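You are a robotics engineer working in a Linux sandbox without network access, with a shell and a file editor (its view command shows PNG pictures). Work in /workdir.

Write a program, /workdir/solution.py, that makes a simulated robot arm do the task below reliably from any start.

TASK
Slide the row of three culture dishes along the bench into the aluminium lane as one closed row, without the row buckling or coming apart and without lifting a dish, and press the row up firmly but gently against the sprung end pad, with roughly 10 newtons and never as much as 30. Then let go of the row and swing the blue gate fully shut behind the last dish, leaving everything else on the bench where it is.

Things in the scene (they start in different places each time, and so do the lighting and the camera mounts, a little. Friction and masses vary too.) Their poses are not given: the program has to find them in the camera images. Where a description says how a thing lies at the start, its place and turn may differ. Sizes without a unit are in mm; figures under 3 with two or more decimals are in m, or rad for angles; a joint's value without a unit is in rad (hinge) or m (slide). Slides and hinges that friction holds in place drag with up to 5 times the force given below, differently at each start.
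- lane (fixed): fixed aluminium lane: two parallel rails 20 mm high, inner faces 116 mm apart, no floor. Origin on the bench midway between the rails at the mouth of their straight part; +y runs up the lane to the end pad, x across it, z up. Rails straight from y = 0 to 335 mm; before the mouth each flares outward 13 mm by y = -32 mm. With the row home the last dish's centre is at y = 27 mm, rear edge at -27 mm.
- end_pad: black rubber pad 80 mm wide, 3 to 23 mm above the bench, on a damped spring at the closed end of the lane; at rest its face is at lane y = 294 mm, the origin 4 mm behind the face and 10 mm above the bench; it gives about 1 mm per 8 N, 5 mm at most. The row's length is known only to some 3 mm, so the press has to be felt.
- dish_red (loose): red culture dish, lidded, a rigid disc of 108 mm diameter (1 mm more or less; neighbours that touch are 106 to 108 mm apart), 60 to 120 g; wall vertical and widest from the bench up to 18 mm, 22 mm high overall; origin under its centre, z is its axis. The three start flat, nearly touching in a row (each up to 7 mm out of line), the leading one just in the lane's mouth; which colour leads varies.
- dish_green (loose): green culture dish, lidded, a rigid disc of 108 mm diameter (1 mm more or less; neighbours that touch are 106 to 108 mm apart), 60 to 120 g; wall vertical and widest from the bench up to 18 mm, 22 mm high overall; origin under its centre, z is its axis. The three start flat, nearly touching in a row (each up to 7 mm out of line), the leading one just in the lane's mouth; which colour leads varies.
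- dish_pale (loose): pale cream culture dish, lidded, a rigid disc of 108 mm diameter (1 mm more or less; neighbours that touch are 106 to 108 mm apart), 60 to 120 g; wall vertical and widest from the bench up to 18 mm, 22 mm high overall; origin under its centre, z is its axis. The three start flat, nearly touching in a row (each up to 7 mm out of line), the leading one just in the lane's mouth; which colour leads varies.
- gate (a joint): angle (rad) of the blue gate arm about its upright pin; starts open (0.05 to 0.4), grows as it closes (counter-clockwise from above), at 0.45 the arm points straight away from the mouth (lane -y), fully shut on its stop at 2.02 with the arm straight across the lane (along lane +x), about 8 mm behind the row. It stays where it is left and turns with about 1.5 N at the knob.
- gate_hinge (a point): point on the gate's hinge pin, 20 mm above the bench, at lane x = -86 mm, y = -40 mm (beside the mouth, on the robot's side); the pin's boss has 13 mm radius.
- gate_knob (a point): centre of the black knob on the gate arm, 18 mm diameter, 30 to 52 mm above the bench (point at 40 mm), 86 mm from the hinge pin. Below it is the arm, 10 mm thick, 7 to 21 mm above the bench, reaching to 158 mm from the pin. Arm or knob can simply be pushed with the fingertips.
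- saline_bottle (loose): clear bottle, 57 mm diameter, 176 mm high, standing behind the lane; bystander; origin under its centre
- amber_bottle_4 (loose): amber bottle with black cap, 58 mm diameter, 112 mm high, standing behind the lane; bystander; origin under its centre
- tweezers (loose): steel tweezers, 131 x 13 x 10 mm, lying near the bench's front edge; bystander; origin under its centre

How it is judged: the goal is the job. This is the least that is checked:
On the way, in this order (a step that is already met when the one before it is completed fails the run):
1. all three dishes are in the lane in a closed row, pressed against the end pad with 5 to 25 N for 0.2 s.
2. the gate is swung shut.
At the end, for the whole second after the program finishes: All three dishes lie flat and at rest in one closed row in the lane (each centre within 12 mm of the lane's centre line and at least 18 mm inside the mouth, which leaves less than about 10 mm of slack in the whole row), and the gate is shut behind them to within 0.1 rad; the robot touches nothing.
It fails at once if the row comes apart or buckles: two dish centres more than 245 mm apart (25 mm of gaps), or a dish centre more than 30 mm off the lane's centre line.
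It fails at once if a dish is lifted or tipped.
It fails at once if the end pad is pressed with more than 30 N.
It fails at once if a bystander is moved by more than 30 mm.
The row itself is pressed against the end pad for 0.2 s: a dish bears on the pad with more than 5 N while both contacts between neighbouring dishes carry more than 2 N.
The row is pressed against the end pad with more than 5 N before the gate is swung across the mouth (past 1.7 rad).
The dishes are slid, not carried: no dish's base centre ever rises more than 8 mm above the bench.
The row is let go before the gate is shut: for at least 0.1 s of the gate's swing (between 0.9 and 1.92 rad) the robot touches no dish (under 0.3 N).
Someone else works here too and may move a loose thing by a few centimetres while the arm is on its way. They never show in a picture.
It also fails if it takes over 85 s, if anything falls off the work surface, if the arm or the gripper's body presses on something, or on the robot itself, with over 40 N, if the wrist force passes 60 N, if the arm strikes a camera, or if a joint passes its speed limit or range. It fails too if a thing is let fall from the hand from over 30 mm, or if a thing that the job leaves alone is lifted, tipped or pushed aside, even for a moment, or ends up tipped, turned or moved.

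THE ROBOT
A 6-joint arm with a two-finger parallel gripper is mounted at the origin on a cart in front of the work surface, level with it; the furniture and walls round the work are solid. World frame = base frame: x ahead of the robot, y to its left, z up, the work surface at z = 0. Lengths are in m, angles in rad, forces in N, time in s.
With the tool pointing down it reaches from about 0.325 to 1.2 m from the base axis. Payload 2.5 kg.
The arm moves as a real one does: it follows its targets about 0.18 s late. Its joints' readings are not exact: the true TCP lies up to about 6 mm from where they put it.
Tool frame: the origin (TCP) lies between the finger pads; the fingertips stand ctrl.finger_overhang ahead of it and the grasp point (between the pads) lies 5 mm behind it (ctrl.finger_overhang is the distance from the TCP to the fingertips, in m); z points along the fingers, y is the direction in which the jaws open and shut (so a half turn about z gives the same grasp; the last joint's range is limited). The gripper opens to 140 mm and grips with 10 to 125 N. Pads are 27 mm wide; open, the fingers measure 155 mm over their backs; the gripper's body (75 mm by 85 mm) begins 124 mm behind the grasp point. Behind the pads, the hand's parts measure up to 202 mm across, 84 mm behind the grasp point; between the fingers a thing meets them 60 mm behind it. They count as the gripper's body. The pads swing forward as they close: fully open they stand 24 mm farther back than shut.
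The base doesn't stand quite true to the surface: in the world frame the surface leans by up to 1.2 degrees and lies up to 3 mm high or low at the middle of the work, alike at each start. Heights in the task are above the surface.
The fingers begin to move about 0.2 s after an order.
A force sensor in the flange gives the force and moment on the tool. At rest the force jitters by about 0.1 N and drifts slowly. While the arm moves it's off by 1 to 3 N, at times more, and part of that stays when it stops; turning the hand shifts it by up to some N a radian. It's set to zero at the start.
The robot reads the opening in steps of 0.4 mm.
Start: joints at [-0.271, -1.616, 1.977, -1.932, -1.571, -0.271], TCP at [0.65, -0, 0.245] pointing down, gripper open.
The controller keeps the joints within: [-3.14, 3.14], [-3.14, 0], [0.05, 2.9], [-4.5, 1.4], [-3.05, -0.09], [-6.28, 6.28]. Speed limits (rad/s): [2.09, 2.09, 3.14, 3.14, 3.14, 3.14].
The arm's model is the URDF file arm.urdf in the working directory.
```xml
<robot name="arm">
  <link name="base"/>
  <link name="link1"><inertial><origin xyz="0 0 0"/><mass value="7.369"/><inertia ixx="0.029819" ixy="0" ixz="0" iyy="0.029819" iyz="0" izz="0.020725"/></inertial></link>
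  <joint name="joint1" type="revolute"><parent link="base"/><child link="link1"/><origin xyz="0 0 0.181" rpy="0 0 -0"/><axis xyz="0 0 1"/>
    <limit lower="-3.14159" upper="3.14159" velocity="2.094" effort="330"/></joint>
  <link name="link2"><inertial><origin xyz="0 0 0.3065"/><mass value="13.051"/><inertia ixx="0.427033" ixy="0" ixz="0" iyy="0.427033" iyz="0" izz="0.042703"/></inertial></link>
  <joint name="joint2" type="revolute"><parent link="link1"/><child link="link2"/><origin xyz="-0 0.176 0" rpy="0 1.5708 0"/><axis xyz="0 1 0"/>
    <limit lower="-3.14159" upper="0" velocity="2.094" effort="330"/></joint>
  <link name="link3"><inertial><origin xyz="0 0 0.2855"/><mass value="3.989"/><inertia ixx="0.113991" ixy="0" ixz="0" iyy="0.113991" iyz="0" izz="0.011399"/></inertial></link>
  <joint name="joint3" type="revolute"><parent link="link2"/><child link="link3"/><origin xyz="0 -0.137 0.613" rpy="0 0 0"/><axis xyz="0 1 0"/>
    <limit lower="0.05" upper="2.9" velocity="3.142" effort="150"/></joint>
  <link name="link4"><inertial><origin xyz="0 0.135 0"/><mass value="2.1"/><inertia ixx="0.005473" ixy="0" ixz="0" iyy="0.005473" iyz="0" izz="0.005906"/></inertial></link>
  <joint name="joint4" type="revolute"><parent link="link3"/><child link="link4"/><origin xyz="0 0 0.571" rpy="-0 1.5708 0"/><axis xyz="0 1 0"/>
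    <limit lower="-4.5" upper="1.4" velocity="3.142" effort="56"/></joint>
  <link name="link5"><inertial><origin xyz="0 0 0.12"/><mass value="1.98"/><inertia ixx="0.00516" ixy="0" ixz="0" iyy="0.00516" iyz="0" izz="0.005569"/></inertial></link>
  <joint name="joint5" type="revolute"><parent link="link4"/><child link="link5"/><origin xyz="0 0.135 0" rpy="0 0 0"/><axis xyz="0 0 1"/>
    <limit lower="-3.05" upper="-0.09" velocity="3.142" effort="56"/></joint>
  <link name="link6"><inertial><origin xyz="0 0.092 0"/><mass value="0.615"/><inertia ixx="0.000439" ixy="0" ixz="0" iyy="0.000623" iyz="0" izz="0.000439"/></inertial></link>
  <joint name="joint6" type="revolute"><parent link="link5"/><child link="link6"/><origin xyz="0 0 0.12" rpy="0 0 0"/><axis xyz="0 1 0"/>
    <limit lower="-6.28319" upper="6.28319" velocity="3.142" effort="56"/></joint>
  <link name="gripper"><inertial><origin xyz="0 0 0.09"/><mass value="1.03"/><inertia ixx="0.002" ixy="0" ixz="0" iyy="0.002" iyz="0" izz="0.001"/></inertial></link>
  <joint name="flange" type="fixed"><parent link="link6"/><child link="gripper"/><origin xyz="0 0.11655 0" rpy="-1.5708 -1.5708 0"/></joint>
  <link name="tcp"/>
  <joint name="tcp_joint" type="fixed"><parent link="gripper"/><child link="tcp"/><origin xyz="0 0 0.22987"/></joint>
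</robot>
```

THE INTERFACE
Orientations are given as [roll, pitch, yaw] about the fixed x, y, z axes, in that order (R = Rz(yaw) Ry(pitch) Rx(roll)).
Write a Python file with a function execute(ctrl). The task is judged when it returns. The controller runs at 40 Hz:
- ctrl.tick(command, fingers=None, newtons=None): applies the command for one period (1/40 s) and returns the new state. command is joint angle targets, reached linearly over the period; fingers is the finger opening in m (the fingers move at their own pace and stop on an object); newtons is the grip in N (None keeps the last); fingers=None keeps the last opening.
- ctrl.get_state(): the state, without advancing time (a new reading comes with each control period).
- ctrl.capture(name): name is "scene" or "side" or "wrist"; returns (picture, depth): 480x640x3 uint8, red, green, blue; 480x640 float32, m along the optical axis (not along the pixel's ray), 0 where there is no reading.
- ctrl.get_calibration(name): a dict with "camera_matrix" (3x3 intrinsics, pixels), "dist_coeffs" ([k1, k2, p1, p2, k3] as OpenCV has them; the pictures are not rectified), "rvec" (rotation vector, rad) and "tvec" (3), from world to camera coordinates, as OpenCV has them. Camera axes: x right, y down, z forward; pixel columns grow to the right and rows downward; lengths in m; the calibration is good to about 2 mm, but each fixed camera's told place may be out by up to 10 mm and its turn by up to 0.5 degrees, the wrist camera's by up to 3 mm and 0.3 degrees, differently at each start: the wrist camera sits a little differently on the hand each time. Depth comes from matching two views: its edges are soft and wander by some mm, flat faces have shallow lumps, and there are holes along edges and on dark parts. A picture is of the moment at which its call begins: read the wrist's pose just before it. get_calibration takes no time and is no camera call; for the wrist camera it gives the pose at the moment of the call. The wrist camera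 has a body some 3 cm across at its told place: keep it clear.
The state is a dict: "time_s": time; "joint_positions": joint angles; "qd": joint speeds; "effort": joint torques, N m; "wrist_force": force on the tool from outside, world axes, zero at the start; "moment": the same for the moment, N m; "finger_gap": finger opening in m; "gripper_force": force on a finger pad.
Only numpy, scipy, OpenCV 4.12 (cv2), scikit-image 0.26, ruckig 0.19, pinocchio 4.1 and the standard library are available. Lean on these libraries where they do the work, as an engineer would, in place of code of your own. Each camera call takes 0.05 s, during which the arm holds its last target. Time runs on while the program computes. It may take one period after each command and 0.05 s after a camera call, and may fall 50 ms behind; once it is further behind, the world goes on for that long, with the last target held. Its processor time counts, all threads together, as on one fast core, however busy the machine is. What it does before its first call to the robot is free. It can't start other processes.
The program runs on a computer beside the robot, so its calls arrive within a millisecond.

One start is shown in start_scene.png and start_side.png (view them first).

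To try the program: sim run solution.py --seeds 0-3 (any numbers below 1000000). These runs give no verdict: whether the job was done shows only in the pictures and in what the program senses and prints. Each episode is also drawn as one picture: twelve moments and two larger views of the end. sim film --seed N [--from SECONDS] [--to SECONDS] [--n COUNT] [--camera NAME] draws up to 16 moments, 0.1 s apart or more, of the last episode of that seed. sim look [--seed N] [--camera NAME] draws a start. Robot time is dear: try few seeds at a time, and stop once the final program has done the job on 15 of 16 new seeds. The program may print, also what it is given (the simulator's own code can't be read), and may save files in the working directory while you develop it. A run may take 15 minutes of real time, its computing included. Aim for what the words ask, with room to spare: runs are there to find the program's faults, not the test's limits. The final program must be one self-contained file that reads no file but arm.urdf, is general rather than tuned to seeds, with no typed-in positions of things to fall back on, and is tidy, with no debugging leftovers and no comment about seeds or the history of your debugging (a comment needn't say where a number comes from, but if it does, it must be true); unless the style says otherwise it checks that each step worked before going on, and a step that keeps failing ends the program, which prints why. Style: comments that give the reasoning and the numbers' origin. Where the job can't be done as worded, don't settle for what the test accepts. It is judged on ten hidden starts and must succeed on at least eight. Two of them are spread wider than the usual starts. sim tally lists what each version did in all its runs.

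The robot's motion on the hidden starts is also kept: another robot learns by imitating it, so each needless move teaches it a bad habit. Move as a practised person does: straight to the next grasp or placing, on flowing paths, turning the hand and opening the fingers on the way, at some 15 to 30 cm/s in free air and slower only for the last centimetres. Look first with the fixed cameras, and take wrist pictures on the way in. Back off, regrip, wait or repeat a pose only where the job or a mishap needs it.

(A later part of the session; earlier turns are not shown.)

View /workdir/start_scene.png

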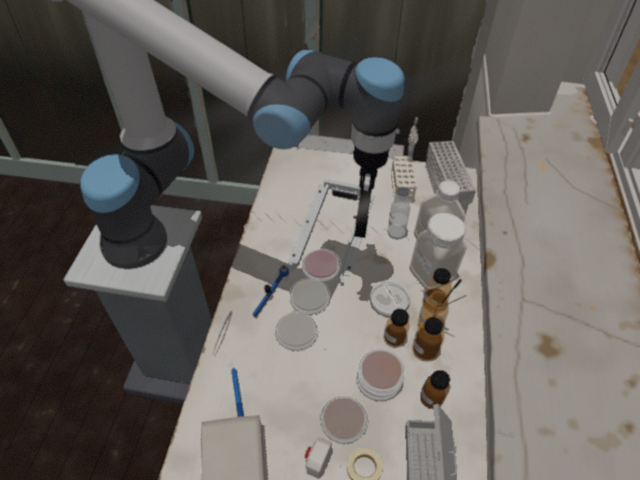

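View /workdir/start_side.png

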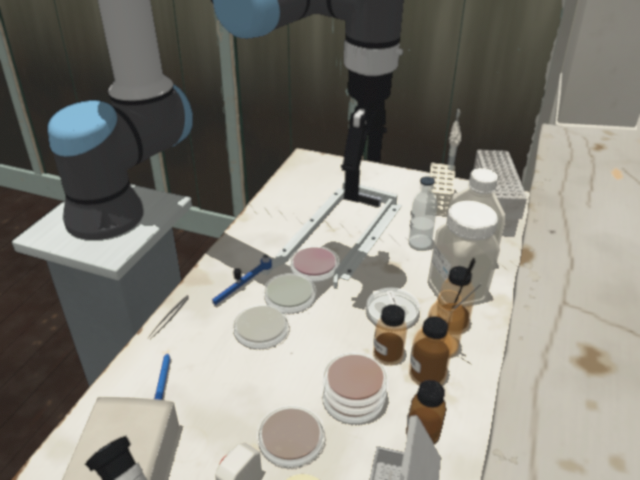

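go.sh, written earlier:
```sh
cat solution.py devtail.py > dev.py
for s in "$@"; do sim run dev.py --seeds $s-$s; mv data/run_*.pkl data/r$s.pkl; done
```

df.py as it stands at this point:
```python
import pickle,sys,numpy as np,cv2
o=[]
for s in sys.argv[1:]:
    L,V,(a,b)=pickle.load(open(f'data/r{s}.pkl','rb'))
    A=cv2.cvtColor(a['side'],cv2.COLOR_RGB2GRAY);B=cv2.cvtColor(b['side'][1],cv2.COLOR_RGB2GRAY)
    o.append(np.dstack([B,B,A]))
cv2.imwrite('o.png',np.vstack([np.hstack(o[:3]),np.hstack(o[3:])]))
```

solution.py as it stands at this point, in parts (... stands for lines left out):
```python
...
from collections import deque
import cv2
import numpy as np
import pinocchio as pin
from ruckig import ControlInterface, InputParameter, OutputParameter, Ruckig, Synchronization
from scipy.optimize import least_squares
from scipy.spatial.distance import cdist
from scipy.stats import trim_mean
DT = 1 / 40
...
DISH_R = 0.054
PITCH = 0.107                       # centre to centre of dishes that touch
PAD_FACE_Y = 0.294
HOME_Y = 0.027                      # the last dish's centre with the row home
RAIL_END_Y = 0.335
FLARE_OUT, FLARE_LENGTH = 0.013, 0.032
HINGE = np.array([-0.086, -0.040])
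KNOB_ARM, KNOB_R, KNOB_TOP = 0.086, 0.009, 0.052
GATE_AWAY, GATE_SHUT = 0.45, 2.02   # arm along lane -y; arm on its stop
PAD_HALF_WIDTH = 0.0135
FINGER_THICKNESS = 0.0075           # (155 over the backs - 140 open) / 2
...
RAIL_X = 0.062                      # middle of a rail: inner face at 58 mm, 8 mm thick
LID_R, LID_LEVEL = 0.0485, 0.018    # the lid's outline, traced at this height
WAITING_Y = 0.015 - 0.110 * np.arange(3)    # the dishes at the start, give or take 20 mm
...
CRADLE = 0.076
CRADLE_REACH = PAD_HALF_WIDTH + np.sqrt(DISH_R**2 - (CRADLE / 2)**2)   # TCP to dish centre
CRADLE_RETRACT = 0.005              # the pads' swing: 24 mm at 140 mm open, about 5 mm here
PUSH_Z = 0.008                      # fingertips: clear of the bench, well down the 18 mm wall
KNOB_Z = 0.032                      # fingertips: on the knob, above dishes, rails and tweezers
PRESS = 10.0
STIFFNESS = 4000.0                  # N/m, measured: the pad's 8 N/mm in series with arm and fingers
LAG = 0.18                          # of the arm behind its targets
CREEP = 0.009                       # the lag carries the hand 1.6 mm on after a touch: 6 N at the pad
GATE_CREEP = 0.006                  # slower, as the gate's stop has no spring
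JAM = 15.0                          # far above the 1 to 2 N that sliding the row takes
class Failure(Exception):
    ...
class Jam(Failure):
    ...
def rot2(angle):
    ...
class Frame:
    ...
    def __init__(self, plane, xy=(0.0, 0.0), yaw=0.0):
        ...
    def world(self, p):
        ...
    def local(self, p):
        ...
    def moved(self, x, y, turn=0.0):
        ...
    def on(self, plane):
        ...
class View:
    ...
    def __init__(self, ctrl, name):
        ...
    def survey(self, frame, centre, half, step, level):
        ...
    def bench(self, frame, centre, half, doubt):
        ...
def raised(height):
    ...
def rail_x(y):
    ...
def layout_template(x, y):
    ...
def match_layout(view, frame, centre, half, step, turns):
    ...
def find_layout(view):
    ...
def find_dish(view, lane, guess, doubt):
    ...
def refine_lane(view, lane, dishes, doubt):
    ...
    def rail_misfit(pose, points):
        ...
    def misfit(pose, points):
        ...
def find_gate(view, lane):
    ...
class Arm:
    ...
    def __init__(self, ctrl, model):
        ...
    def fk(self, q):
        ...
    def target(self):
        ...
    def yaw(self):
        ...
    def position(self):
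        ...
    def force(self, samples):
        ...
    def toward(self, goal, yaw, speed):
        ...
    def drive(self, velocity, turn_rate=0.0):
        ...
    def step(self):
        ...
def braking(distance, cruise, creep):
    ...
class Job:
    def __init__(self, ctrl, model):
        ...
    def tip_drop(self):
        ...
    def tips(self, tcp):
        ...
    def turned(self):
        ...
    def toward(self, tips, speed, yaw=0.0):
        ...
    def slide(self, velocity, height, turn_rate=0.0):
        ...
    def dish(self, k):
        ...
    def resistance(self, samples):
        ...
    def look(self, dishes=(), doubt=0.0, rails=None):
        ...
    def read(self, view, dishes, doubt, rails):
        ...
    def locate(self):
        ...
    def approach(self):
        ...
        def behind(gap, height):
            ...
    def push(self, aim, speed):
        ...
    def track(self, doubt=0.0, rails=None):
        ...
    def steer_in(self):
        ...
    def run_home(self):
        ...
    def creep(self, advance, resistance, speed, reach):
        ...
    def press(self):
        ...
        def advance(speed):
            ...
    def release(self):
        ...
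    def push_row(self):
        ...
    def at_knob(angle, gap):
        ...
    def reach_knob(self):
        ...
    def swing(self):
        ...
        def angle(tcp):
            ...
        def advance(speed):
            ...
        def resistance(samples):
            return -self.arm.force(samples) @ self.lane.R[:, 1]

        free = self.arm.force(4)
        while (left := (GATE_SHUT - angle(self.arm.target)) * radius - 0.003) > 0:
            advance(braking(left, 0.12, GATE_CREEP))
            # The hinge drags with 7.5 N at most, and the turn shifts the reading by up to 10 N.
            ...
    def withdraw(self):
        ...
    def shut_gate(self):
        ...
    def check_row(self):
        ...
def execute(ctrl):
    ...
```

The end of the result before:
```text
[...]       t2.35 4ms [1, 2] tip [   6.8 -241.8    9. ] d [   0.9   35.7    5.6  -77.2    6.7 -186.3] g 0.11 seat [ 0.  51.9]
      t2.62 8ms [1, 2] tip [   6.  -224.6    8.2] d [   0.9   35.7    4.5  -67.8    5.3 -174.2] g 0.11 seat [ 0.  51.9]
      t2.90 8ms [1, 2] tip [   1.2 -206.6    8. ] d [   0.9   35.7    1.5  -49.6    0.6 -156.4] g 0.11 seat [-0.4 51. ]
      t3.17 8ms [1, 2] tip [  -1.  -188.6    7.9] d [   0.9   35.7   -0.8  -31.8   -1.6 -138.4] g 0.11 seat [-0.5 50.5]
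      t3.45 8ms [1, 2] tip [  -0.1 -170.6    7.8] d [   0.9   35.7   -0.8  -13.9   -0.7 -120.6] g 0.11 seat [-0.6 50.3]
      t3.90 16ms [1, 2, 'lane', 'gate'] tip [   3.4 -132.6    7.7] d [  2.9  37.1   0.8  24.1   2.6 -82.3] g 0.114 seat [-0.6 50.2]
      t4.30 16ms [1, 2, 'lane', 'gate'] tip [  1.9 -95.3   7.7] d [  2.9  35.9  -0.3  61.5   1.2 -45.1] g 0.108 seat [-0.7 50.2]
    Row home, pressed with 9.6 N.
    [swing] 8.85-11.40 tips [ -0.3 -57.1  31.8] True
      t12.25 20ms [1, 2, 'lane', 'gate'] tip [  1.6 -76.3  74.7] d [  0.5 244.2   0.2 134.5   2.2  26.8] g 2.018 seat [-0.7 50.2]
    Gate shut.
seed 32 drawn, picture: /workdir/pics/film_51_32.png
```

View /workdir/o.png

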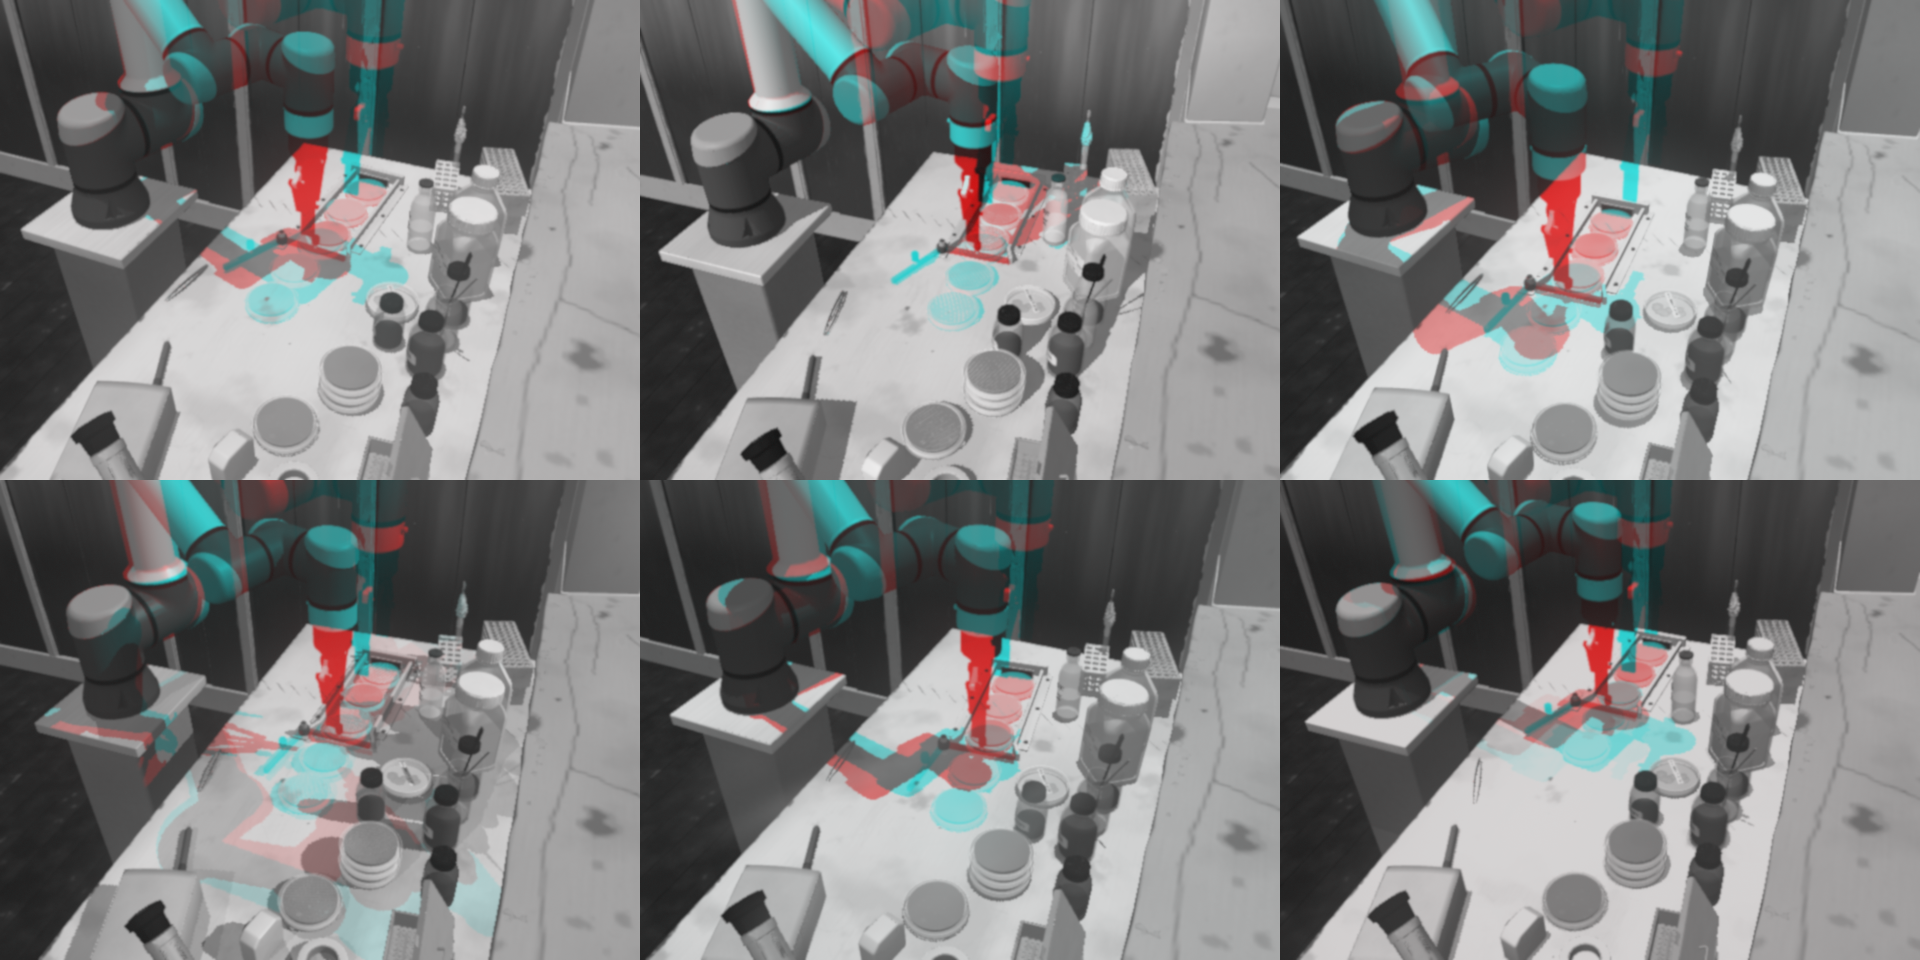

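```bash
cd /workdir; cat > fault.py <<'E'
_rd=Job.read;_n=[0,0,0]
def _read(self,*a,**k):
    r=_rd(self,*a,**k);_n[0]+=1
    if _n[0]==2:self.dishes=self.dishes+[0.02,0.025,0]
    return r
Job.read=_read
_p=Job.push
def _push(self,a,v):
    _p(self,a,v)
    if not _n[1] and self.tips(self.arm.target)[1]>-0.11:_n[1]=1;raise Jam('x')
Job.push=_push
_b=braking
def braking(d,c,k):
    if k==GATE_CREEP and not _n[2] and d<0.07:_n[2]=1;raise StopIteration
    return _b(d,c,k)
_s=Job.swing
def _sw(self):
    try:return _s(self)
    except StopIteration:return False
Job.swing=_sw
E
cat solution.py fault.py devtail.py > dev.py; sim run dev.py --seeds 30-30 | sed -E 's/ dl .* g / g /'; rm data/run_*; sed -n '1,65p;235,600p' solution.py
```

```text
seed 30: ran (19.49 s, 0.09 s of it while the program computed)
  peaks (forces smoothed over 0.04 s; joint_speed as a share of its limit): {'wrist_N': 12.47, 'joint_speed': 0.66}
  printed:
      t0.24 24ms [0, 1, 2, 'lane', 'gate'] tip [ 75.4 -69.2 225.1] d [   0.    30.1   -5.   -80.4   -3.7 -189.1] g 0.32 seat [ 0.  51.9]
    [locate] 0.00-0.24 tips [ 75.4 -69.2 225.1] None
      t0.97 24ms [0, 1, 2, 'lane', 'gate'] tip [  48.3 -131.   169.8] d [  20.9   53.6   16.5  -55.8   18.  -165.3] g 0.334 seat [ 0.  51.9]
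      t1.49 12ms [1, 2] tip [  25.  -210.5   79.6] d [  20.9   53.6   -2.7  -81.6   -1.2 -191. ] g 0.334 seat [ 0.  51.9]
      t1.87 9ms [1, 2] tip [  12.7 -240.6   51.4] d [  20.9   53.6   -1.5  -82.2   -0.4 -191.3] g 0.334 seat [ 0.  51.9]
    [approach] 0.24-2.42 tips [  -0.6 -256.8   23.7] None
      t2.77 4ms [1, 2] tip [  -0.6 -247.7    9.1] d [  20.9   53.6   -1.6  -82.3   -0.4 -191.4] g 0.334 seat [ 0.  51.9]
      t3.04 8ms [1, 2] tip [   0.  -230.9    8.2] d [  20.9   53.6   -1.3  -75.6    0.6 -182.4] g 0.334 seat [ 0.  51.9]
      t3.32 8ms [1, 2] tip [   0.7 -212.9    8.1] d [  20.9   53.6   -0.9  -57.8    1.  -164.6] g 0.334 seat [ 0.3 49.8]
      t3.59 8ms [1, 2] tip [   0.6 -194.9    8. ] d [  20.9   53.6   -0.5  -40.     1.1 -146.4] g 0.334 seat [ 0.3 49. ]
      t3.87 8ms [1, 2] tip [   0.3 -176.9    8. ] d [  20.9   53.6   -0.9  -22.     0.8 -128.6] g 0.334 seat [ 0.5 48.7]
    [steer_in] 2.42-3.87 tips [   0.3 -176.9    8. ] None
      t4.39 18ms [1, 2, 'lane', 'gate'] tip [  -0.3 -130.1    7.9] d [ 20.7  55.7  -1.4  24.7   0.2 -81.7] g 0.344 seat [ 0.5 48.5]
    [release] 4.42-5.82 tips [  -0.2 -125.6    8. ] None
      t5.87 26ms [2, 'lane', 'gate'] tip [  -0.2 -125.4    8. ] d [ 20.4  56.   -1.6  24.9   0.  -49.3] g 0.346 seat [ 0.5 48.4]
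      t6.59 4ms [2] tip [  -0.4 -103.3    7.9] d [ 20.4  56.   -1.6  24.9  -0.1 -49.7] g 0.346 seat [ 0.5 48.4]
    [steer_in] 5.87-6.59 tips [  -0.4 -103.3    7.9] None
      t6.67 20ms [2, 'lane', 'gate'] tip [ -0.5 -98.6   7.9] d [ 20.1  55.1  -1.9  23.9  -0.1 -50.2] g 0.341 seat [ 0.5 48.4]
      t6.77 16ms [1, 2, 'lane', 'gate'] tip [ -0.4 -92.8   7.9] d [ 19.8  55.4  -2.7  62.2  -0.2 -44.3] g 0.346 seat [ 0.5 48.4]
    [run_home] 6.59-7.49 tips [ -0.2 -32.1   8. ] None
    Row home, pressed with 9.8 N.
    [press] 7.49-9.69 tips [ -0.1 -17.3   8.2] None
    [release] 9.69-10.04 tips [ -0.2 -20.5   8.1] None
    [reach_knob] 10.04-11.59 tips [-124.  -121.6   56.5] True
    [swing] 11.59-12.47 tips [ -57.1 -123.1   32.1] False
    [withdraw] 12.47-13.89 tips [ -70.  -139.7   75.3] None
      t13.94 24ms [1, 2, 'lane', 'gate'] tip [ -69.8 -135.5   75.1] d [  2.3 246.   -0.1 134.3   2.9  28.2] g 1.319 seat [ 0.3 48.4]
    [reach_knob] 13.94-14.64 tips [ -41.2 -121.7   58.3] True
    [swing] 14.64-17.22 tips [  1.7 -52.   32.6] True
    [withdraw] 17.22-18.04 tips [  3.5 -73.   75.5] None
      t18.09 23ms [1, 2, 'lane', 'gate'] tip [  2.6 -76.6  74.9] d [  2.3 242.5   0.1 134.5   2.9  27.8] g 2.024 seat [ 0.3 48.4]
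    Gate shut.
seed 30 drawn, picture: /workdir/pics/film_52_30.png
1 run
"""Slide three culture dishes into the lane, press them home and shut the gate.

The two fingertips, part open, cradle the back of the last dish. A cradle holds
that dish sideways, so it can be steered, and unlike a grasp it fits between the
rails. A pushed row of discs buckles by itself, so the wrist camera watches the
middle dish and the last dish is steered to keep it in line. The end pad and the
gate's stop are found by feel.

Units are m, rad, N and s. "Lane coordinates" are the task's: x across the lane,
y up it from the mouth, z above the bench.
"""
from collections import deque

import cv2
import numpy as np
import pinocchio as pin
from ruckig import ControlInterface, InputParameter, OutputParameter, Ruckig, Synchronization
from scipy.optimize import least_squares
from scipy.spatial.distance import cdist
from scipy.stats import trim_mean

DT = 1 / 40

# Sizes given in the task.
DISH_R = 0.054
PITCH = 0.107                       # centre to centre of dishes that touch
PAD_FACE_Y = 0.294
HOME_Y = 0.027                      # the last dish's centre with the row home
RAIL_END_Y = 0.335
FLARE_OUT, FLARE_LENGTH = 0.013, 0.032
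HINGE = np.array([-0.086, -0.040])
KNOB_ARM, KNOB_R, KNOB_TOP = 0.086, 0.009, 0.052
GATE_AWAY, GATE_SHUT = 0.45, 2.02   # arm along lane -y; arm on its stop
PAD_HALF_WIDTH = 0.0135
FINGER_THICKNESS = 0.0075           # (155 over the backs - 140 open) / 2

# Sizes measured in wrist depth pictures.
RAIL_X = 0.062                      # middle of a rail: inner face at 58 mm, 8 mm thick
LID_R, LID_LEVEL = 0.0485, 0.018    # the lid's outline, traced at this height
WAITING_Y = 0.015 - 0.110 * np.arange(3)    # the dishes at the start, give or take 20 mm

# The cradle touches the dish 45 degrees either side of its back, which steers
# it well, and leaves over 10 mm between each finger and its rail.
CRADLE = 0.076
CRADLE_REACH = PAD_HALF_WIDTH + np.sqrt(DISH_R**2 - (CRADLE / 2)**2)   # TCP to dish centre
CRADLE_RETRACT = 0.005              # the pads' swing: 24 mm at 140 mm open, about 5 mm here
PUSH_Z = 0.008                      # fingertips: clear of the bench, well down the 18 mm wall
KNOB_Z = 0.032                      # fingertips: on the knob, above dishes, rails and tweezers
PRESS = 10.0
STIFFNESS = 4000.0                  # N/m, measured: the pad's 8 N/mm in series with arm and fingers
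LAG = 0.18                          # of the arm behind its targets
CREEP = 0.009                       # the lag carries the hand 1.6 mm on after a touch: 6 N at the pad
GATE_CREEP = 0.006                  # slower, as the gate's stop has no spring
JAM = 15.0                          # far above the 1 to 2 N that sliding the row takes


class Failure(Exception):
    """A step did not work; the message says why."""


class Jam(Failure):
    """The row did not get home; backing off and looking again may help."""


def rot2(angle):

    def rail_misfit(pose, points):
        x, y = ((points - pose[:2]) @ rot2(pose[2])).T
        return np.abs(x) - rail_x(y), (y > -FLARE_LENGTH) & (y < PAD_FACE_Y - 0.02)

    def misfit(pose, points):
        # The weak pull toward the old pose holds whatever this picture leaves open.
        parts = [rail_misfit(pose, points)[0], pose * [1, 1, 0.7]]
        if len(clump) >= 25:
            parts.append(4 * ((clump.mean(axis=0) - pose[:2]) @ rot2(pose[2]) - HINGE))
        return np.concatenate(parts)

    pose = np.zeros(3)
    for band in (0.005 + doubt, 0.008, 0.006):
        off, along = rail_misfit(pose, rails)
        points = rails[along & (np.abs(off) < band)]
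        if len(points) < 60:                    # about 40 mm of rail
            return None
        pose = least_squares(misfit, pose, args=(points,), method="lm", max_nfev=20).x
    return lane.moved(*pose)


def find_gate(view, lane):
    """The gate's angle, from the blue top of its arm; None if too little of it shows."""
    xy, seen, rgb = view.survey(lane, HINGE, 0.16, 0.002, 0.021)
    red, blue = rgb[..., 0].astype(float), rgb[..., 2].astype(float)
    arm = xy[(blue > 1.6 * red + 8) & (np.abs(seen[..., 2] - 0.021) < 0.005)] - HINGE
    r = np.linalg.norm(arm, axis=1)
    arm = arm[(r > 0.035) & (r < 0.160)]
    if len(arm) < 25:
        return None
    return GATE_AWAY + trim_mean(np.arctan2(arm[:, 0], -arm[:, 1]), 0.2)


# ---------------------------------------------------------------- moving

class Arm:
    """Jerk-limited motion of the downward-pointing hand in world (x, y, z, yaw)."""

    def __init__(self, ctrl, model):
        self.ctrl, self.model, self.data = ctrl, model, model.createData()
        self.tcp = model.getFrameId("tcp")
        self.state = ctrl.get_state()
        self.q = np.array(self.state["joint_positions"])
        self.fingers = None
        self.forces = deque([self.state["wrist_force"]], maxlen=8)
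        start = self.fk(self.q)
        self.otg, self.plan, self.out = Ruckig(4, DT), InputParameter(4), OutputParameter(4)
        self.plan.current_position = [*start.translation, np.arctan2(*start.rotation[1::-1, 0])]
        self.plan.max_acceleration = [0.7, 0.7, 0.7, 6.0]
        self.plan.max_jerk = [8.0, 8.0, 8.0, 50.0]

    def fk(self, q):
        pin.framesForwardKinematics(self.model, self.data, q)
        return self.data.oMf[self.tcp].copy()

    @property
    def target(self):
        """Where the TCP has been ordered to."""
        return np.array(self.plan.current_position[:3])

    @property
    def yaw(self):
        return self.plan.current_position[3]

    @property
    def position(self):
        """Where the TCP is; it trails the target by 0.18 s."""
        return self.fk(self.state["joint_positions"]).translation

    def force(self, samples):
        """The wrist force, averaged over the last few periods."""
        return np.mean(list(self.forces)[-samples:], axis=0)

    def toward(self, goal, yaw, speed):
        """One period of travel to `goal`, which may change at any time. Returns the way left."""
        way = np.abs(goal - self.target) + 1e-9
        self.plan.control_interface = ControlInterface.Position
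        self.plan.target_position, self.plan.target_velocity = [*goal, yaw], [0.0] * 4
        self.plan.max_velocity = [speed * way.max() / np.linalg.norm(way)] * 3 + [1.8]
        # The turn does not wait for the travel, so pictures on the way see the lane as the push will.
        self.plan.per_dof_synchronization = [Synchronization.Time] * 3 + [Synchronization.No]
        self.step()
        # What is left of the turn counts as the arc that the cradle's fingers have yet to make.
        return np.linalg.norm([*(goal - self.target), (yaw - self.yaw) * CRADLE / 2])

    def drive(self, velocity, turn_rate=0.0):
        """One period at `velocity`."""
        self.plan.control_interface = ControlInterface.Velocity
        self.plan.target_velocity = [*velocity, turn_rate]
        self.plan.per_dof_synchronization = [Synchronization.No] * 4
        self.step()

    def step(self):
        self.otg.update(self.plan, self.out)
        self.out.pass_to_input(self.plan)
        goal = pin.SE3(pin.rpy.rpyToMatrix(np.pi, 0.0, self.yaw), self.target)
        for _ in range(3):                      # Newton steps from the last period's solution
            error = pin.log6(self.fk(self.q).actInv(goal)).vector
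            J = pin.computeFrameJacobian(self.model, self.data, self.q, self.tcp, pin.LOCAL)
            self.q = self.q + np.linalg.solve(J, error)
        if np.any(self.q < self.model.lowerPositionLimit) or np.any(self.q > self.model.upperPositionLimit):
            raise Failure("the path leaves the joints' range")
        self.state = self.ctrl.tick(self.q, fingers=self.fingers)
        self.forces.append(self.state["wrist_force"])
        if self.state["time_s"] > 80:
            raise Failure("out of time")


def braking(distance, cruise, creep):
    """Speed that falls from `cruise` to `creep` over `distance`, too gently for a dish to coast."""
    distance = max(distance, 0.0)
    return min(cruise, creep + min(np.sqrt(2 * 0.3 * distance), 5.0 * distance))


# ---------------------------------------------------------------- the job

class Job:
    def __init__(self, ctrl, model):
        self.ctrl, self.arm = ctrl, Arm(ctrl, model)
        self.lane = None
        self.dishes = None      # world positions: leading, middle, last
        self.gate = None
        self.seat = np.array([0.0, CRADLE_REACH])   # cradled dish's centre from the TCP, lane xy
        self.zero = None        # force reading with the hand turned for the push and free

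    # The hand in lane coordinates. With `yaw` 0 the jaws lie across the lane and the wrist
    # camera leads, looking down on the row.

    def tip_drop(self):
        return self.ctrl.finger_overhang - (CRADLE_RETRACT if self.arm.fingers else 0.0)

    def tips(self, tcp):
        return self.lane.local(tcp) - [0, 0, self.tip_drop()]

    def turned(self):
        return self.arm.yaw - self.lane.yaw - np.pi / 2

    def toward(self, tips, speed, yaw=0.0):
        goal = self.lane.world(np.add(tips, [0, 0, self.tip_drop()]))
        return self.arm.toward(goal, self.lane.yaw + np.pi / 2 + yaw, speed)

    def slide(self, velocity, height, turn_rate=0.0):
        """Move along the bench, keeping the fingertips at `height`."""
        climb = np.clip(4.0 * (height - self.tips(self.arm.target)[2]), -0.03, 0.03)
        self.arm.drive(self.lane.R @ [*velocity, climb], turn_rate)

    def dish(self, k):
        return self.lane.local(self.dishes[k])[:2]

    def resistance(self, samples):
        """Force against the push."""
        return (self.zero - self.arm.force(samples)) @ self.lane.R[:, 1]

    def look(self, dishes=(), doubt=0.0, rails=None):
        return self.read(View(self.ctrl, "wrist"), dishes, doubt, rails)

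    def read(self, view, dishes, doubt, rails):
        """Update the bench, the `dishes` named and, given its doubt, the lane and the gate.

        Returns what was found; the rest keeps its last estimate.
        """
        below = self.lane.local(view.eye)
        self.lane = self.lane.on(view.bench(self.lane, below[:2], 0.7 * below[2], 0.03))
        found = []
        for k in dishes:
            centre = find_dish(view, self.lane, self.dish(k), doubt)
            if centre is not None:
                self.dishes[k] = self.lane.world([*centre, 0.0])
                found.append(k)
        if rails is not None:
            lane = refine_lane(view, self.lane, self.lane.local(self.dishes), rails)
            if lane is not None:
                self.lane = lane
                found.append("lane")
            gate = find_gate(view, self.lane)
            if gate is not None:
                self.gate = gate
                found.append("gate")
        return found

    def locate(self):
        """Find the lane and the row with the fixed cameras, then sharpen that with the wrist's."""
        matches = [find_layout(View(self.ctrl, name)) for name in ("side", "scene")]
        self.lane, score = max(matches, key=lambda match: match[1])
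        if score < 0.4:         # a true match scores about 0.6
            raise Failure("neither fixed camera shows the lane with the row at its mouth")
        view = View(self.ctrl, "wrist")
        lane = self.lane.on(view.bench(self.lane, (0, 0), 0.3, 0.04))
        self.lane, _ = match_layout(view, lane, (0, 0), 0.040, 0.004, (-0.03, 0.0, 0.03))
        self.dishes = self.lane.world(np.outer(WAITING_Y, [0, 1, 0]))
        self.read(view, (0, 1, 2), 0.030, rails=0.008)

    def approach(self):
        """Swoop down behind the last dish, looking on the way in case it has been moved."""
        def behind(gap, height):
            return [*(self.dish(2) - self.seat - [0, gap]), height]

        self.arm.fingers = CRADLE
        hover = 0.050           # fingertips 28 mm above the lids
        # From 130 mm before the mouth the camera sees the rails, the gate and the row together.
        while self.tips(self.arm.position)[1] > -0.130:
            self.toward(behind(0.018, hover), 0.28)
        self.look((0, 1, 2), 0.036, rails=0.008)
        for _ in range(4):
            while self.toward(behind(0.018, hover), 0.28) > 0.010:
                pass
            expected = self.dish(2)
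            if 2 not in self.look((1, 2), 0.045) or np.linalg.norm(self.dish(2) - expected) > 0.012:
                continue        # not seen, or moved: get above the right place before going down
            self.zero = self.arm.force(6)
            while (self.arm.force(2) - self.zero)[2] < 8:   # else a finger has landed on something
                if self.toward(behind(0.010, PUSH_Z), 0.10) < 0.003:
                    return
        raise Failure("found no free place behind the last dish")

    def push(self, aim, speed):
        """One period of pushing, with the last dish steered toward lane x = `aim`."""
        x = self.tips(self.arm.target)[0] + self.seat[0]
        # On a slant of 1 in 3 at most, the dish stays on both fingers and grips its neighbour.
        self.slide([np.clip(6.0 * (aim - x), -speed / 3, speed / 3), speed], PUSH_Z)
        if self.resistance(3) > JAM:
            raise Jam("the row jammed on its way in")

    def track(self, doubt=0.0, rails=None):
        """Look at the two rear dishes during the push. Returns what was found."""
        hand = self.tips(self.arm.position)[:2]
        middle, last = self.dish(1), self.dish(2)
        cradled = hand[1] + self.seat[1] > last[1] + 0.005
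        if cradled:
            last = hand + self.seat
            middle[1] = max(middle[1], last[1] + PITCH)
            self.dishes[1:] = self.lane.world([[*middle, 0], [*last, 0]])
        tcp = self.arm.position
        found = self.look((1, 2), doubt, rails)
        if cradled and 2 in found:
            # The seated dish shows where the fingers really are in this camera's picture,
            # which cancels the error of the camera's mount.
            self.seat += 0.6 * (self.dish(2) - self.tips(tcp)[:2] - self.seat)
        return found

    def steer_in(self):
        """Push until the middle dish is between the flares, steering so that the row stays straight."""
        x, y = self.dish(2)
        while self.tips(self.arm.target)[1] + self.seat[1] < y + 0.007:
            self.push(x, 0.080)     # straight on at first, to seat the dish and close the gaps
        self.track()
        unseen = 0
        while self.dish(1)[1] < -0.030:
            # Friction between the dishes takes the middle one along with the last (measured:
            # about 0.6 mm per mm sideways). So the last dish heads for the centre line, and a
            # little beyond it if the middle one is off, until the flares have that one.
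            x, y = self.dish(1)
            aim = np.clip(-0.6 * x, -0.008, 0.008) * np.clip(-y / 0.040, 0, 1)
            for _ in range(9):      # a picture every 18 mm
                self.push(aim, 0.080)
            unseen = 0 if 1 in self.track(doubt=0.030 if unseen else 0.0) else unseen + 1
            if unseen > 2:
                raise Failure("lost sight of the middle dish")

    def run_home(self):
        """Push on briskly, to 6 mm short of the pad: the row's length and the lane's place are in doubt."""
        checks = [-0.085, -0.045]   # the last dish is about to meet the flares, now in view
        while (left := HOME_Y - 0.006 - self.tips(self.arm.target)[1] - self.seat[1]) > 0:
            self.push(0.0, braking(left, 0.11, CREEP))
            if checks and self.tips(self.arm.position)[1] + self.seat[1] > checks[0]:
                checks.pop(0)
                self.track(rails=0.003)

    def creep(self, advance, resistance, speed, reach):
        """Repeat `advance` until `resistance` jumps, for `reach` at most. Returns its level before.

        The sensor's offset wanders and friction adds to it, so the jump is taken against the
        readings of a moment ago. None means that nothing was met.
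        """
        recent = deque([resistance(8)] * 8, maxlen=20)
        for _ in range(int(reach / speed / DT)):
            advance(speed)
            recent.append(resistance(1))
            level = np.median(list(recent)[:-4])
            if resistance(2) > level + 3.0:
                return level
        return None

    def press(self):
        """Feel for the pad and hold the row against it."""
        def advance(speed):
            self.slide([0.0, speed], PUSH_Z)

        level = self.creep(advance, self.resistance, CREEP, 0.018)
        if level is None:
            raise Failure("the end pad was not felt")
        pending, held = CREEP * LAG, 0.0    # travel that is ordered but not yet made
        for _ in range(int(5.0 / DT)):
            force = self.resistance(2) - level
            speed = np.clip(6.0 * ((PRESS - force) / STIFFNESS - pending), -CREEP, CREEP)
            pending += (speed - pending / LAG) * DT
            advance(speed)
            held = held + DT if abs(force - PRESS) < 1.5 else 0.0
            if held >= 0.4:                 # twice the 0.2 s asked for
                break
        else:
            raise Jam("the press did not settle near 10 N")
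        y = self.tips(self.arm.position)[1] + self.seat[1]
        if abs(y - HOME_Y) > 0.010:
            raise Jam(f"the row stopped {1000 * abs(HOME_Y - y):.0f} mm from home")
        self.dishes = self.lane.world(np.outer(y + PITCH * np.array([2, 1, 0]), [0, 1, 0]))
        print(f"Row home, pressed with {force:.1f} N.")

    def release(self):
        """Back out level: fingers that rose while still pressing would lift the dish by friction."""
        start = self.tips(self.arm.position)[1]
        while self.tips(self.arm.position)[1] > start - 0.003:
            self.slide([0.0, -0.030], PUSH_Z)

    def push_row(self):
        for last_try in (False, True):
            try:
                self.steer_in()
                self.run_home()
                self.press()
                self.release()
                return
            except Jam:
                self.release()
                if last_try:
                    raise
                self.look((1, 2), 0.030, rails=0.003)

    @staticmethod
    def at_knob(angle, gap):
        """Lane xy of shut fingers whose back is `gap` behind the knob of a gate at `angle`."""
        return HINGE + rot2(angle - GATE_AWAY) @ [-(KNOB_R + FINGER_THICKNESS + gap), -KNOB_ARM]

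    def reach_knob(self):
        """Arch over the gate, shutting the fingers on the way, and come down outside its knob.

        Returns False if the fingers land on something.
        """
        if self.gate is None:
            raise Failure("the gate is not to be seen")
        outside, yaw = self.at_knob(self.gate, 0.014), self.gate - GATE_AWAY
        clear = KNOB_TOP + 0.022
        here, turned = self.tips(self.arm.target), self.turned()
        while self.tips(self.arm.target)[2] < 0.036:    # above rails and dishes
            self.toward([here[0], here[1] - 0.015, clear], 0.20, turned)
        self.arm.fingers = 0.0
        while self.toward([*outside, clear], 0.25, yaw) > 0.015:
            pass
        free = self.arm.force(4)
        while self.toward([*outside, KNOB_Z], 0.15, yaw) > 0.006:
            if (self.arm.force(2) - free)[2] > 10:
                return False
        return True

    def swing(self):
        """Push the knob round with the back of a finger, turning with it, onto the stop.

        Returns whether the stop was felt.
        """
        lever = self.at_knob(GATE_AWAY, 0.0) - HINGE
        radius, offset = np.linalg.norm(lever), np.arctan2(lever[0], -lever[1])

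        def angle(tcp):
            """The gate's angle if the finger were on the knob."""
            x, y = self.tips(tcp)[:2] - HINGE
```

```bash
cd /workdir; sed -i 's/# about 40 mm of rail/# about 30 mm of rail/; s/shifts the reading by up to 10 N/shifts the reading by some 10 N/' solution.py
python - <<'E'
import pickle,numpy as np
for s in (29,20,37,25,41,32,5,28,35):
    L=pickle.load(open(f'data/r{s}.pkl','rb'))[0]
    F=lambda n:np.array([r[8:11] for r in L if r[0]==n])
    free=F('reach_knob')[2:10].mean(0);print(s,'hold',(free-F('press')[-12:].mean(0)).round(1),'peak',(free[1]-np.r_[F('press'),F('release')][:,1].min()).round(1))
E
sim run solution.py --seeds 500-507
```

```text
29 hold [-0.1 10.4 -0.9] peak 11.0
20 hold [ 0.5 10.7 -1.3] peak 11.4
37 hold [ 0.6 10.8  0. ] peak 11.1
25 hold [ 0.5 10.7  0.2] peak 11.4
41 hold [ 0.3 11.  -1.1] peak 11.4
32 hold [-0.4 10.9 -1.9] peak 11.3
5 hold [ 0.1 10.9 -0.9] peak 11.2
28 hold [-0.6 11.6 -1. ] peak 12.2
35 hold [-0.5 10.7 -0.4] peak 11.3
seed 500: ran (14.12 s, 0.07 s of it while the program computed)
  peaks (forces smoothed over 0.04 s; joint_speed as a share of its limit): {'wrist_N': 11.21, 'joint_speed': 0.69}
  printed:
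    Row home, pressed with 9.5 N.
    Gate shut.
seed 501: ran (13.82 s, 0.1 s of it while the program computed)
  peaks (forces smoothed over 0.04 s; joint_speed as a share of its limit): {'wrist_N': 13.67, 'joint_speed': 0.7}
  printed:
    Row home, pressed with 9.4 N.
    Gate shut.
seed 502: ran (14.23 s, 0.06 s of it while the program computed)
  peaks (forces smoothed over 0.04 s; joint_speed as a share of its limit): {'wrist_N': 11.06, 'joint_speed': 0.67}
  printed:
    Row home, pressed with 9.4 N.
    Gate shut.
seed 503: ran (14.17 s, 0.05 s of it while the program computed)
  peaks (forces smoothed over 0.04 s; joint_speed as a share of its limit): {'wrist_N': 14.67, 'joint_speed': 0.68}
  printed:
    Row home, pressed with 9.4 N.
    Gate shut.
seed 504: ran (14.1 s, 0.05 s of it while the program computed)
  peaks (forces smoothed over 0.04 s; joint_speed as a share of its limit): {'wrist_N': 12.23, 'joint_speed': 0.69}
  printed:
    Row home, pressed with 9.4 N.
    Gate shut.
seed 505: ran (13.77 s, 0.12 s of it while the program computed)
  peaks (forces smoothed over 0.04 s; joint_speed as a share of its limit): {'wrist_N': 12.1, 'joint_speed': 0.65}
  printed:
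    Row home, pressed with 9.5 N.
    Gate shut.
seed 506: ran (13.72 s, 0.05 s of it while the program computed)
  peaks (forces smoothed over 0.04 s; joint_speed as a share of its limit): {'wrist_N': 12.38, 'joint_speed': 0.67}
  printed:
    Row home, pressed with 9.6 N.
    Gate shut.
seed 507: ran (14.67 s, 0.07 s of it while the program computed)
  peaks (forces smoothed over 0.04 s; joint_speed as a share of its limit): {'wrist_N': 10.88, 'joint_speed': 0.7}
  printed:
    Row home, pressed with 9.4 N.
    Gate shut.
seed 500 drawn, picture: /workdir/pics/film_60_500.png
seed 501 drawn, picture: /workdir/pics/film_60_501.png
seed 502 drawn, picture: /workdir/pics/film_60_502.png
seed 503 drawn, picture: /workdir/pics/film_60_503.png
seed 504 drawn, picture: /workdir/pics/film_60_504.png
seed 505 drawn, picture: /workdir/pics/film_60_505.png
seed 506 drawn, picture: /workdir/pics/film_60_506.png
seed 507 drawn, picture: /workdir/pics/film_60_507.png
8 run
```

```bash
cd /workdir; sim run solution.py --seeds 508-515 | grep -v drawn; python - <<'E'
import cv2,glob,numpy as np
o=[]
for s in range(500,516):
    im=cv2.imread(glob.glob(f'pics/film_*_{s}.png')[0])[675:];im=cv2.resize(im,None,fx=.55,fy=.55,interpolation=cv2.INTER_AREA);cv2.putText(im,str(s),(5,40),0,.7,(0,0,255),2);o.append(im)
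o+=[o[0]*0]*2
cv2.imwrite('o.png',np.vstack([np.hstack(o[i:i+3]) for i in range(0,18,3)]))
E
sim film --seed 503 --from 1.2 --to 12.5 --n 16 --camera wrist; sim tally | tail -8
```

View /workdir/o.png

```text
seed 508: ran (13.66 s, 0.11 s of it while the program computed)
  peaks (forces smoothed over 0.04 s; joint_speed as a share of its limit): {'wrist_N': 11.69, 'joint_speed': 0.67}
  printed:
    Row home, pressed with 9.6 N.
    Gate shut.
seed 509: ran (14.8 s, 0.1 s of it while the program computed)
  peaks (forces smoothed over 0.04 s; joint_speed as a share of its limit): {'wrist_N': 11.34, 'joint_speed': 0.69}
  printed:
    Row home, pressed with 9.6 N.
    Gate shut.
seed 510: ran (14.59 s, 0.09 s of it while the program computed)
  peaks (forces smoothed over 0.04 s; joint_speed as a share of its limit): {'wrist_N': 10.86, 'joint_speed': 0.69}
  printed:
    Row home, pressed with 9.3 N.
    Gate shut.
seed 511: ran (13.75 s, 0.1 s of it while the program computed)
  peaks (forces smoothed over 0.04 s; joint_speed as a share of its limit): {'wrist_N': 10.78, 'joint_speed': 0.66}
  printed:
    Row home, pressed with 9.5 N.
    Gate shut.
seed 512: ran (13.7 s, 0.07 s of it while the program computed)
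  peaks (forces smoothed over 0.04 s; joint_speed as a share of its limit): {'wrist_N': 10.38, 'joint_speed': 0.68}
  printed:
    Row home, pressed with 9.4 N.
    Gate shut.
seed 513: ran (13.33 s, 0.11 s of it while the program computed)
  peaks (forces smoothed over 0.04 s; joint_speed as a share of its limit): {'wrist_N': 13.93, 'joint_speed': 0.67}
  printed:
    Row home, pressed with 9.5 N.
    Gate shut.
seed 514: ran (13.9 s, 0.05 s of it while the program computed)
  peaks (forces smoothed over 0.04 s; joint_speed as a share of its limit): {'wrist_N': 12.5, 'joint_speed': 0.7}
  printed:
    Row home, pressed with 9.4 N.
    Gate shut.
seed 515: ran (13.47 s, 0.05 s of it while the program computed)
  peaks (forces smoothed over 0.04 s; joint_speed as a share of its limit): {'wrist_N': 10.98, 'joint_speed': 0.69}
  printed:
    Row home, pressed with 9.5 N.
    Gate shut.
8 run
picture: /workdir/pics/part_0_503.png
version 5, dev.py: 1 runs, on seeds 5; peak wrist force 2 N, highest fall 0 mm, largest shift of a thing to be left alone 0 mm
version 6, dev.py: 1 runs, on seeds 10; peak wrist force 2 N, highest fall 0 mm, largest shift of a thing to be left alone 0 mm
version 7, dev.py: 1 runs, on seeds 1; peak wrist force 2 N, highest fall 0 mm, largest shift of a thing to be left alone 0 mm
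version 8, probe.py: 24 runs, on seeds 20-43; peak wrist force 0 N, highest fall 0 mm, largest shift of a thing to be left alone 0 mm
version 9, dev.py: 4 runs, on seeds 5,28-29,35; peak wrist force 14 N, highest fall 0 mm, largest shift of a thing to be left alone 0 mm
version 10, dev.py: 6 runs, on seeds 20,25,29,32,37,41; peak wrist force 15 N, highest fall 0 mm, largest shift of a thing to be left alone 0 mm
version 11, dev.py: 1 runs, on seeds 30; peak wrist force 12 N, highest fall 0 mm, largest shift of a thing to be left alone 0 mm
version 12, solution.py as it stands: 16 runs, on seeds 500-515; peak wrist force 15 N, highest fall 0 mm, largest shift of a thing to be left alone 0 mm
```

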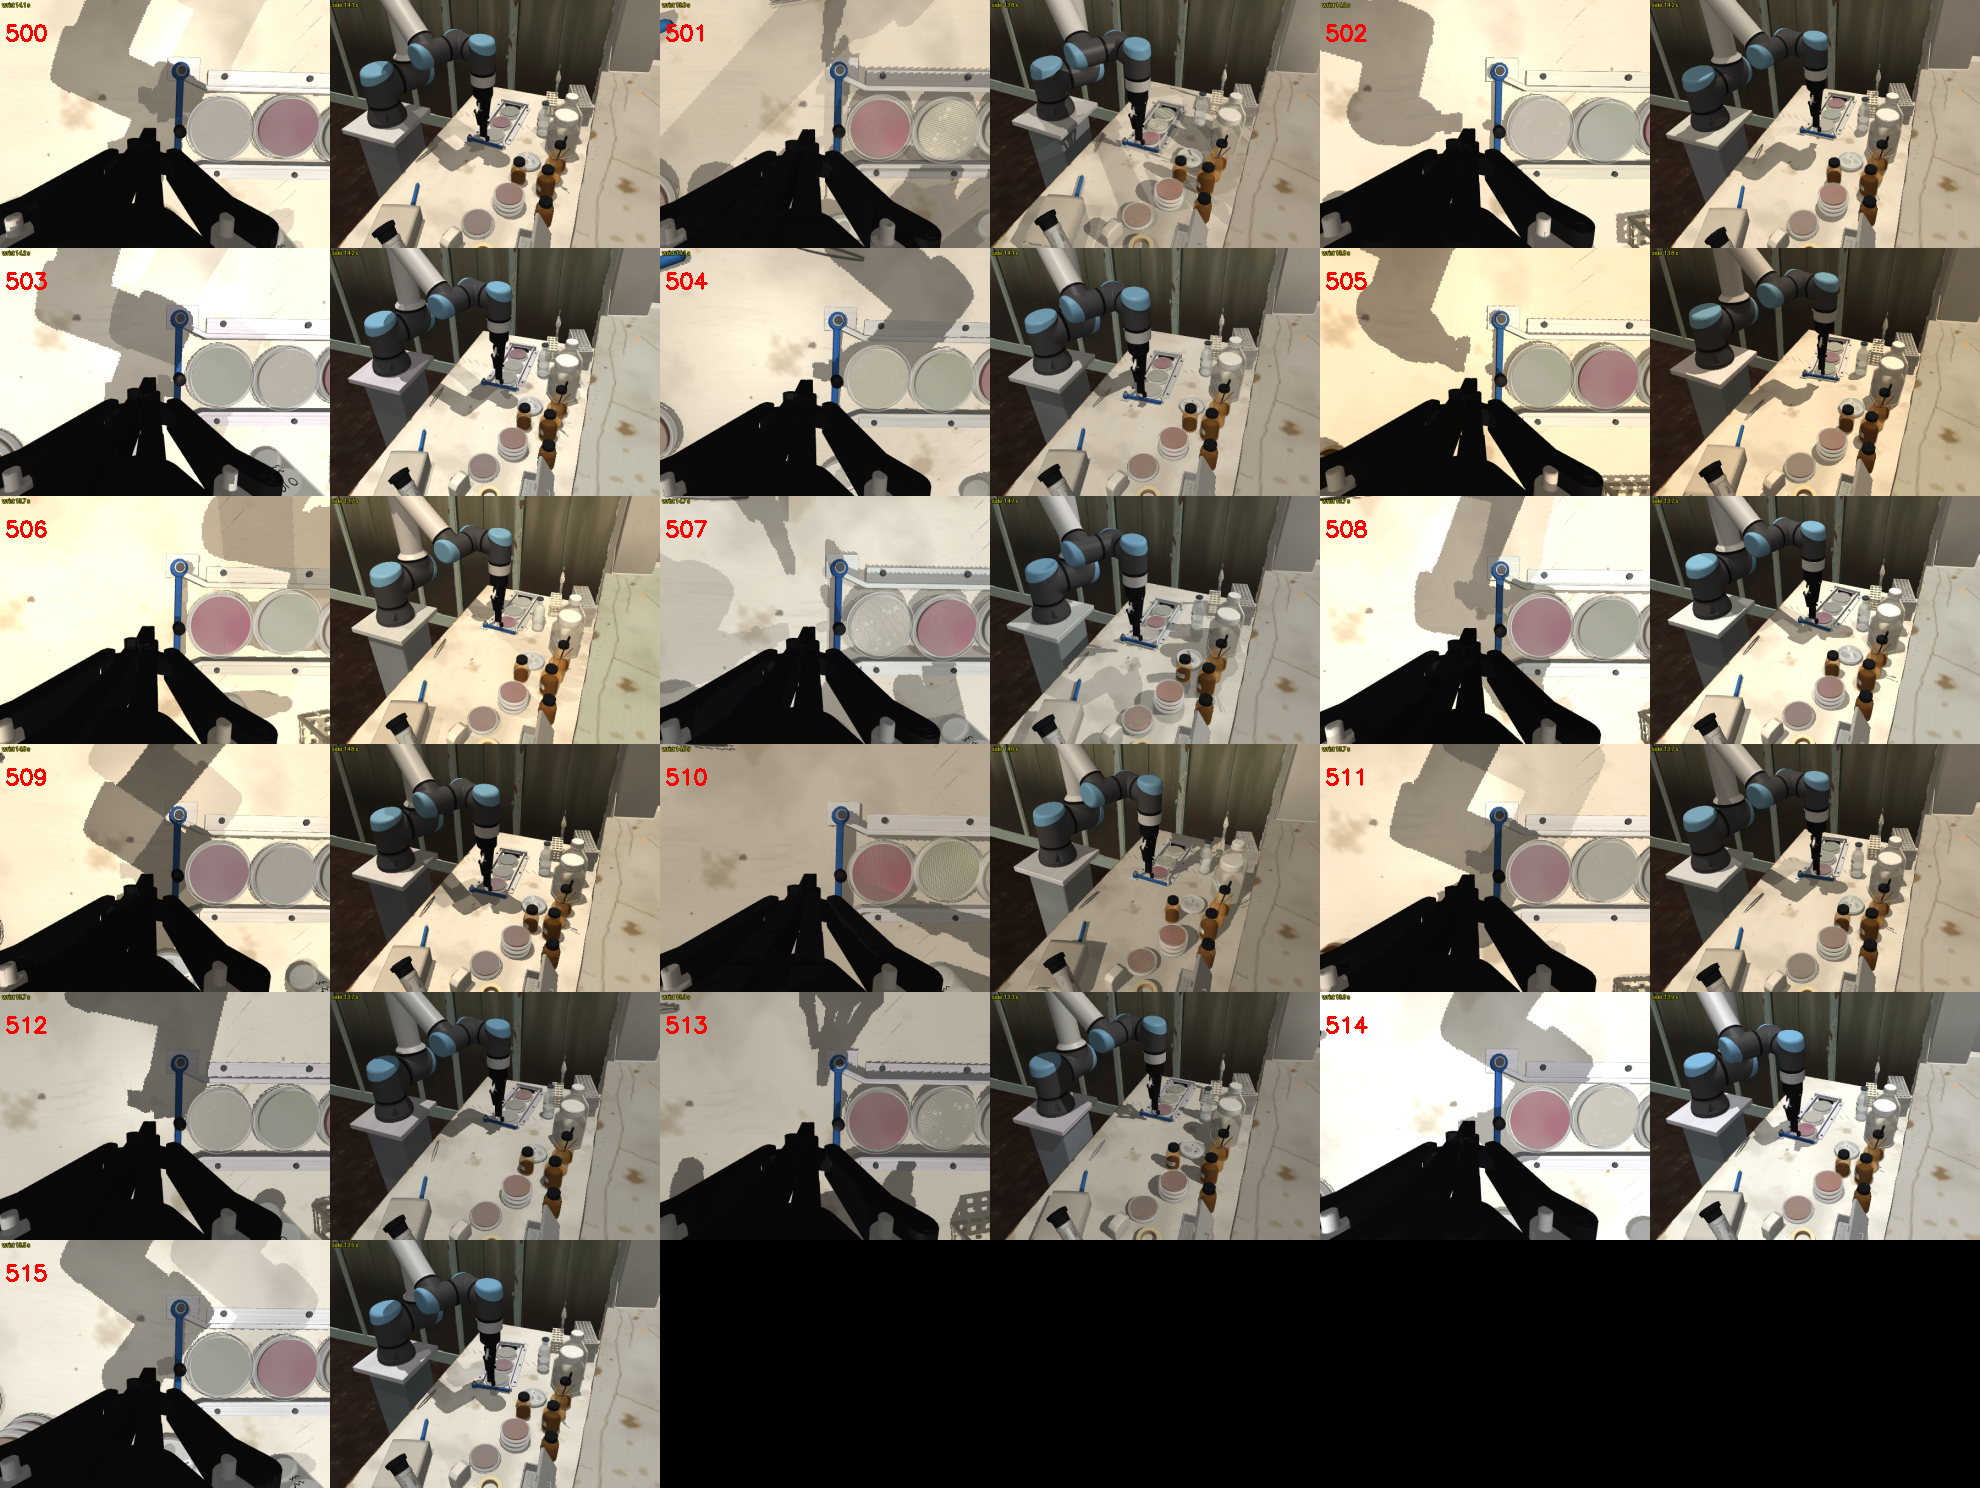

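```bash
cd /workdir; rm -rf data __pycache__ dev.py devtail.py exptail.py fault.py fit*.py off*.py pol.py probe*.py v2.py v3.py view.py lg.py df.py go.sh o.png d.png; ls; sim tally | tail -1
```

```text
arm.urdf
pics
solution.py
start_scene.png
start_side.png
version 12, solution.py as it stands: 16 runs, on seeds 500-515; peak wrist force 15 N, highest fall 0 mm, largest shift of a thing to be left alone 0 mm
```

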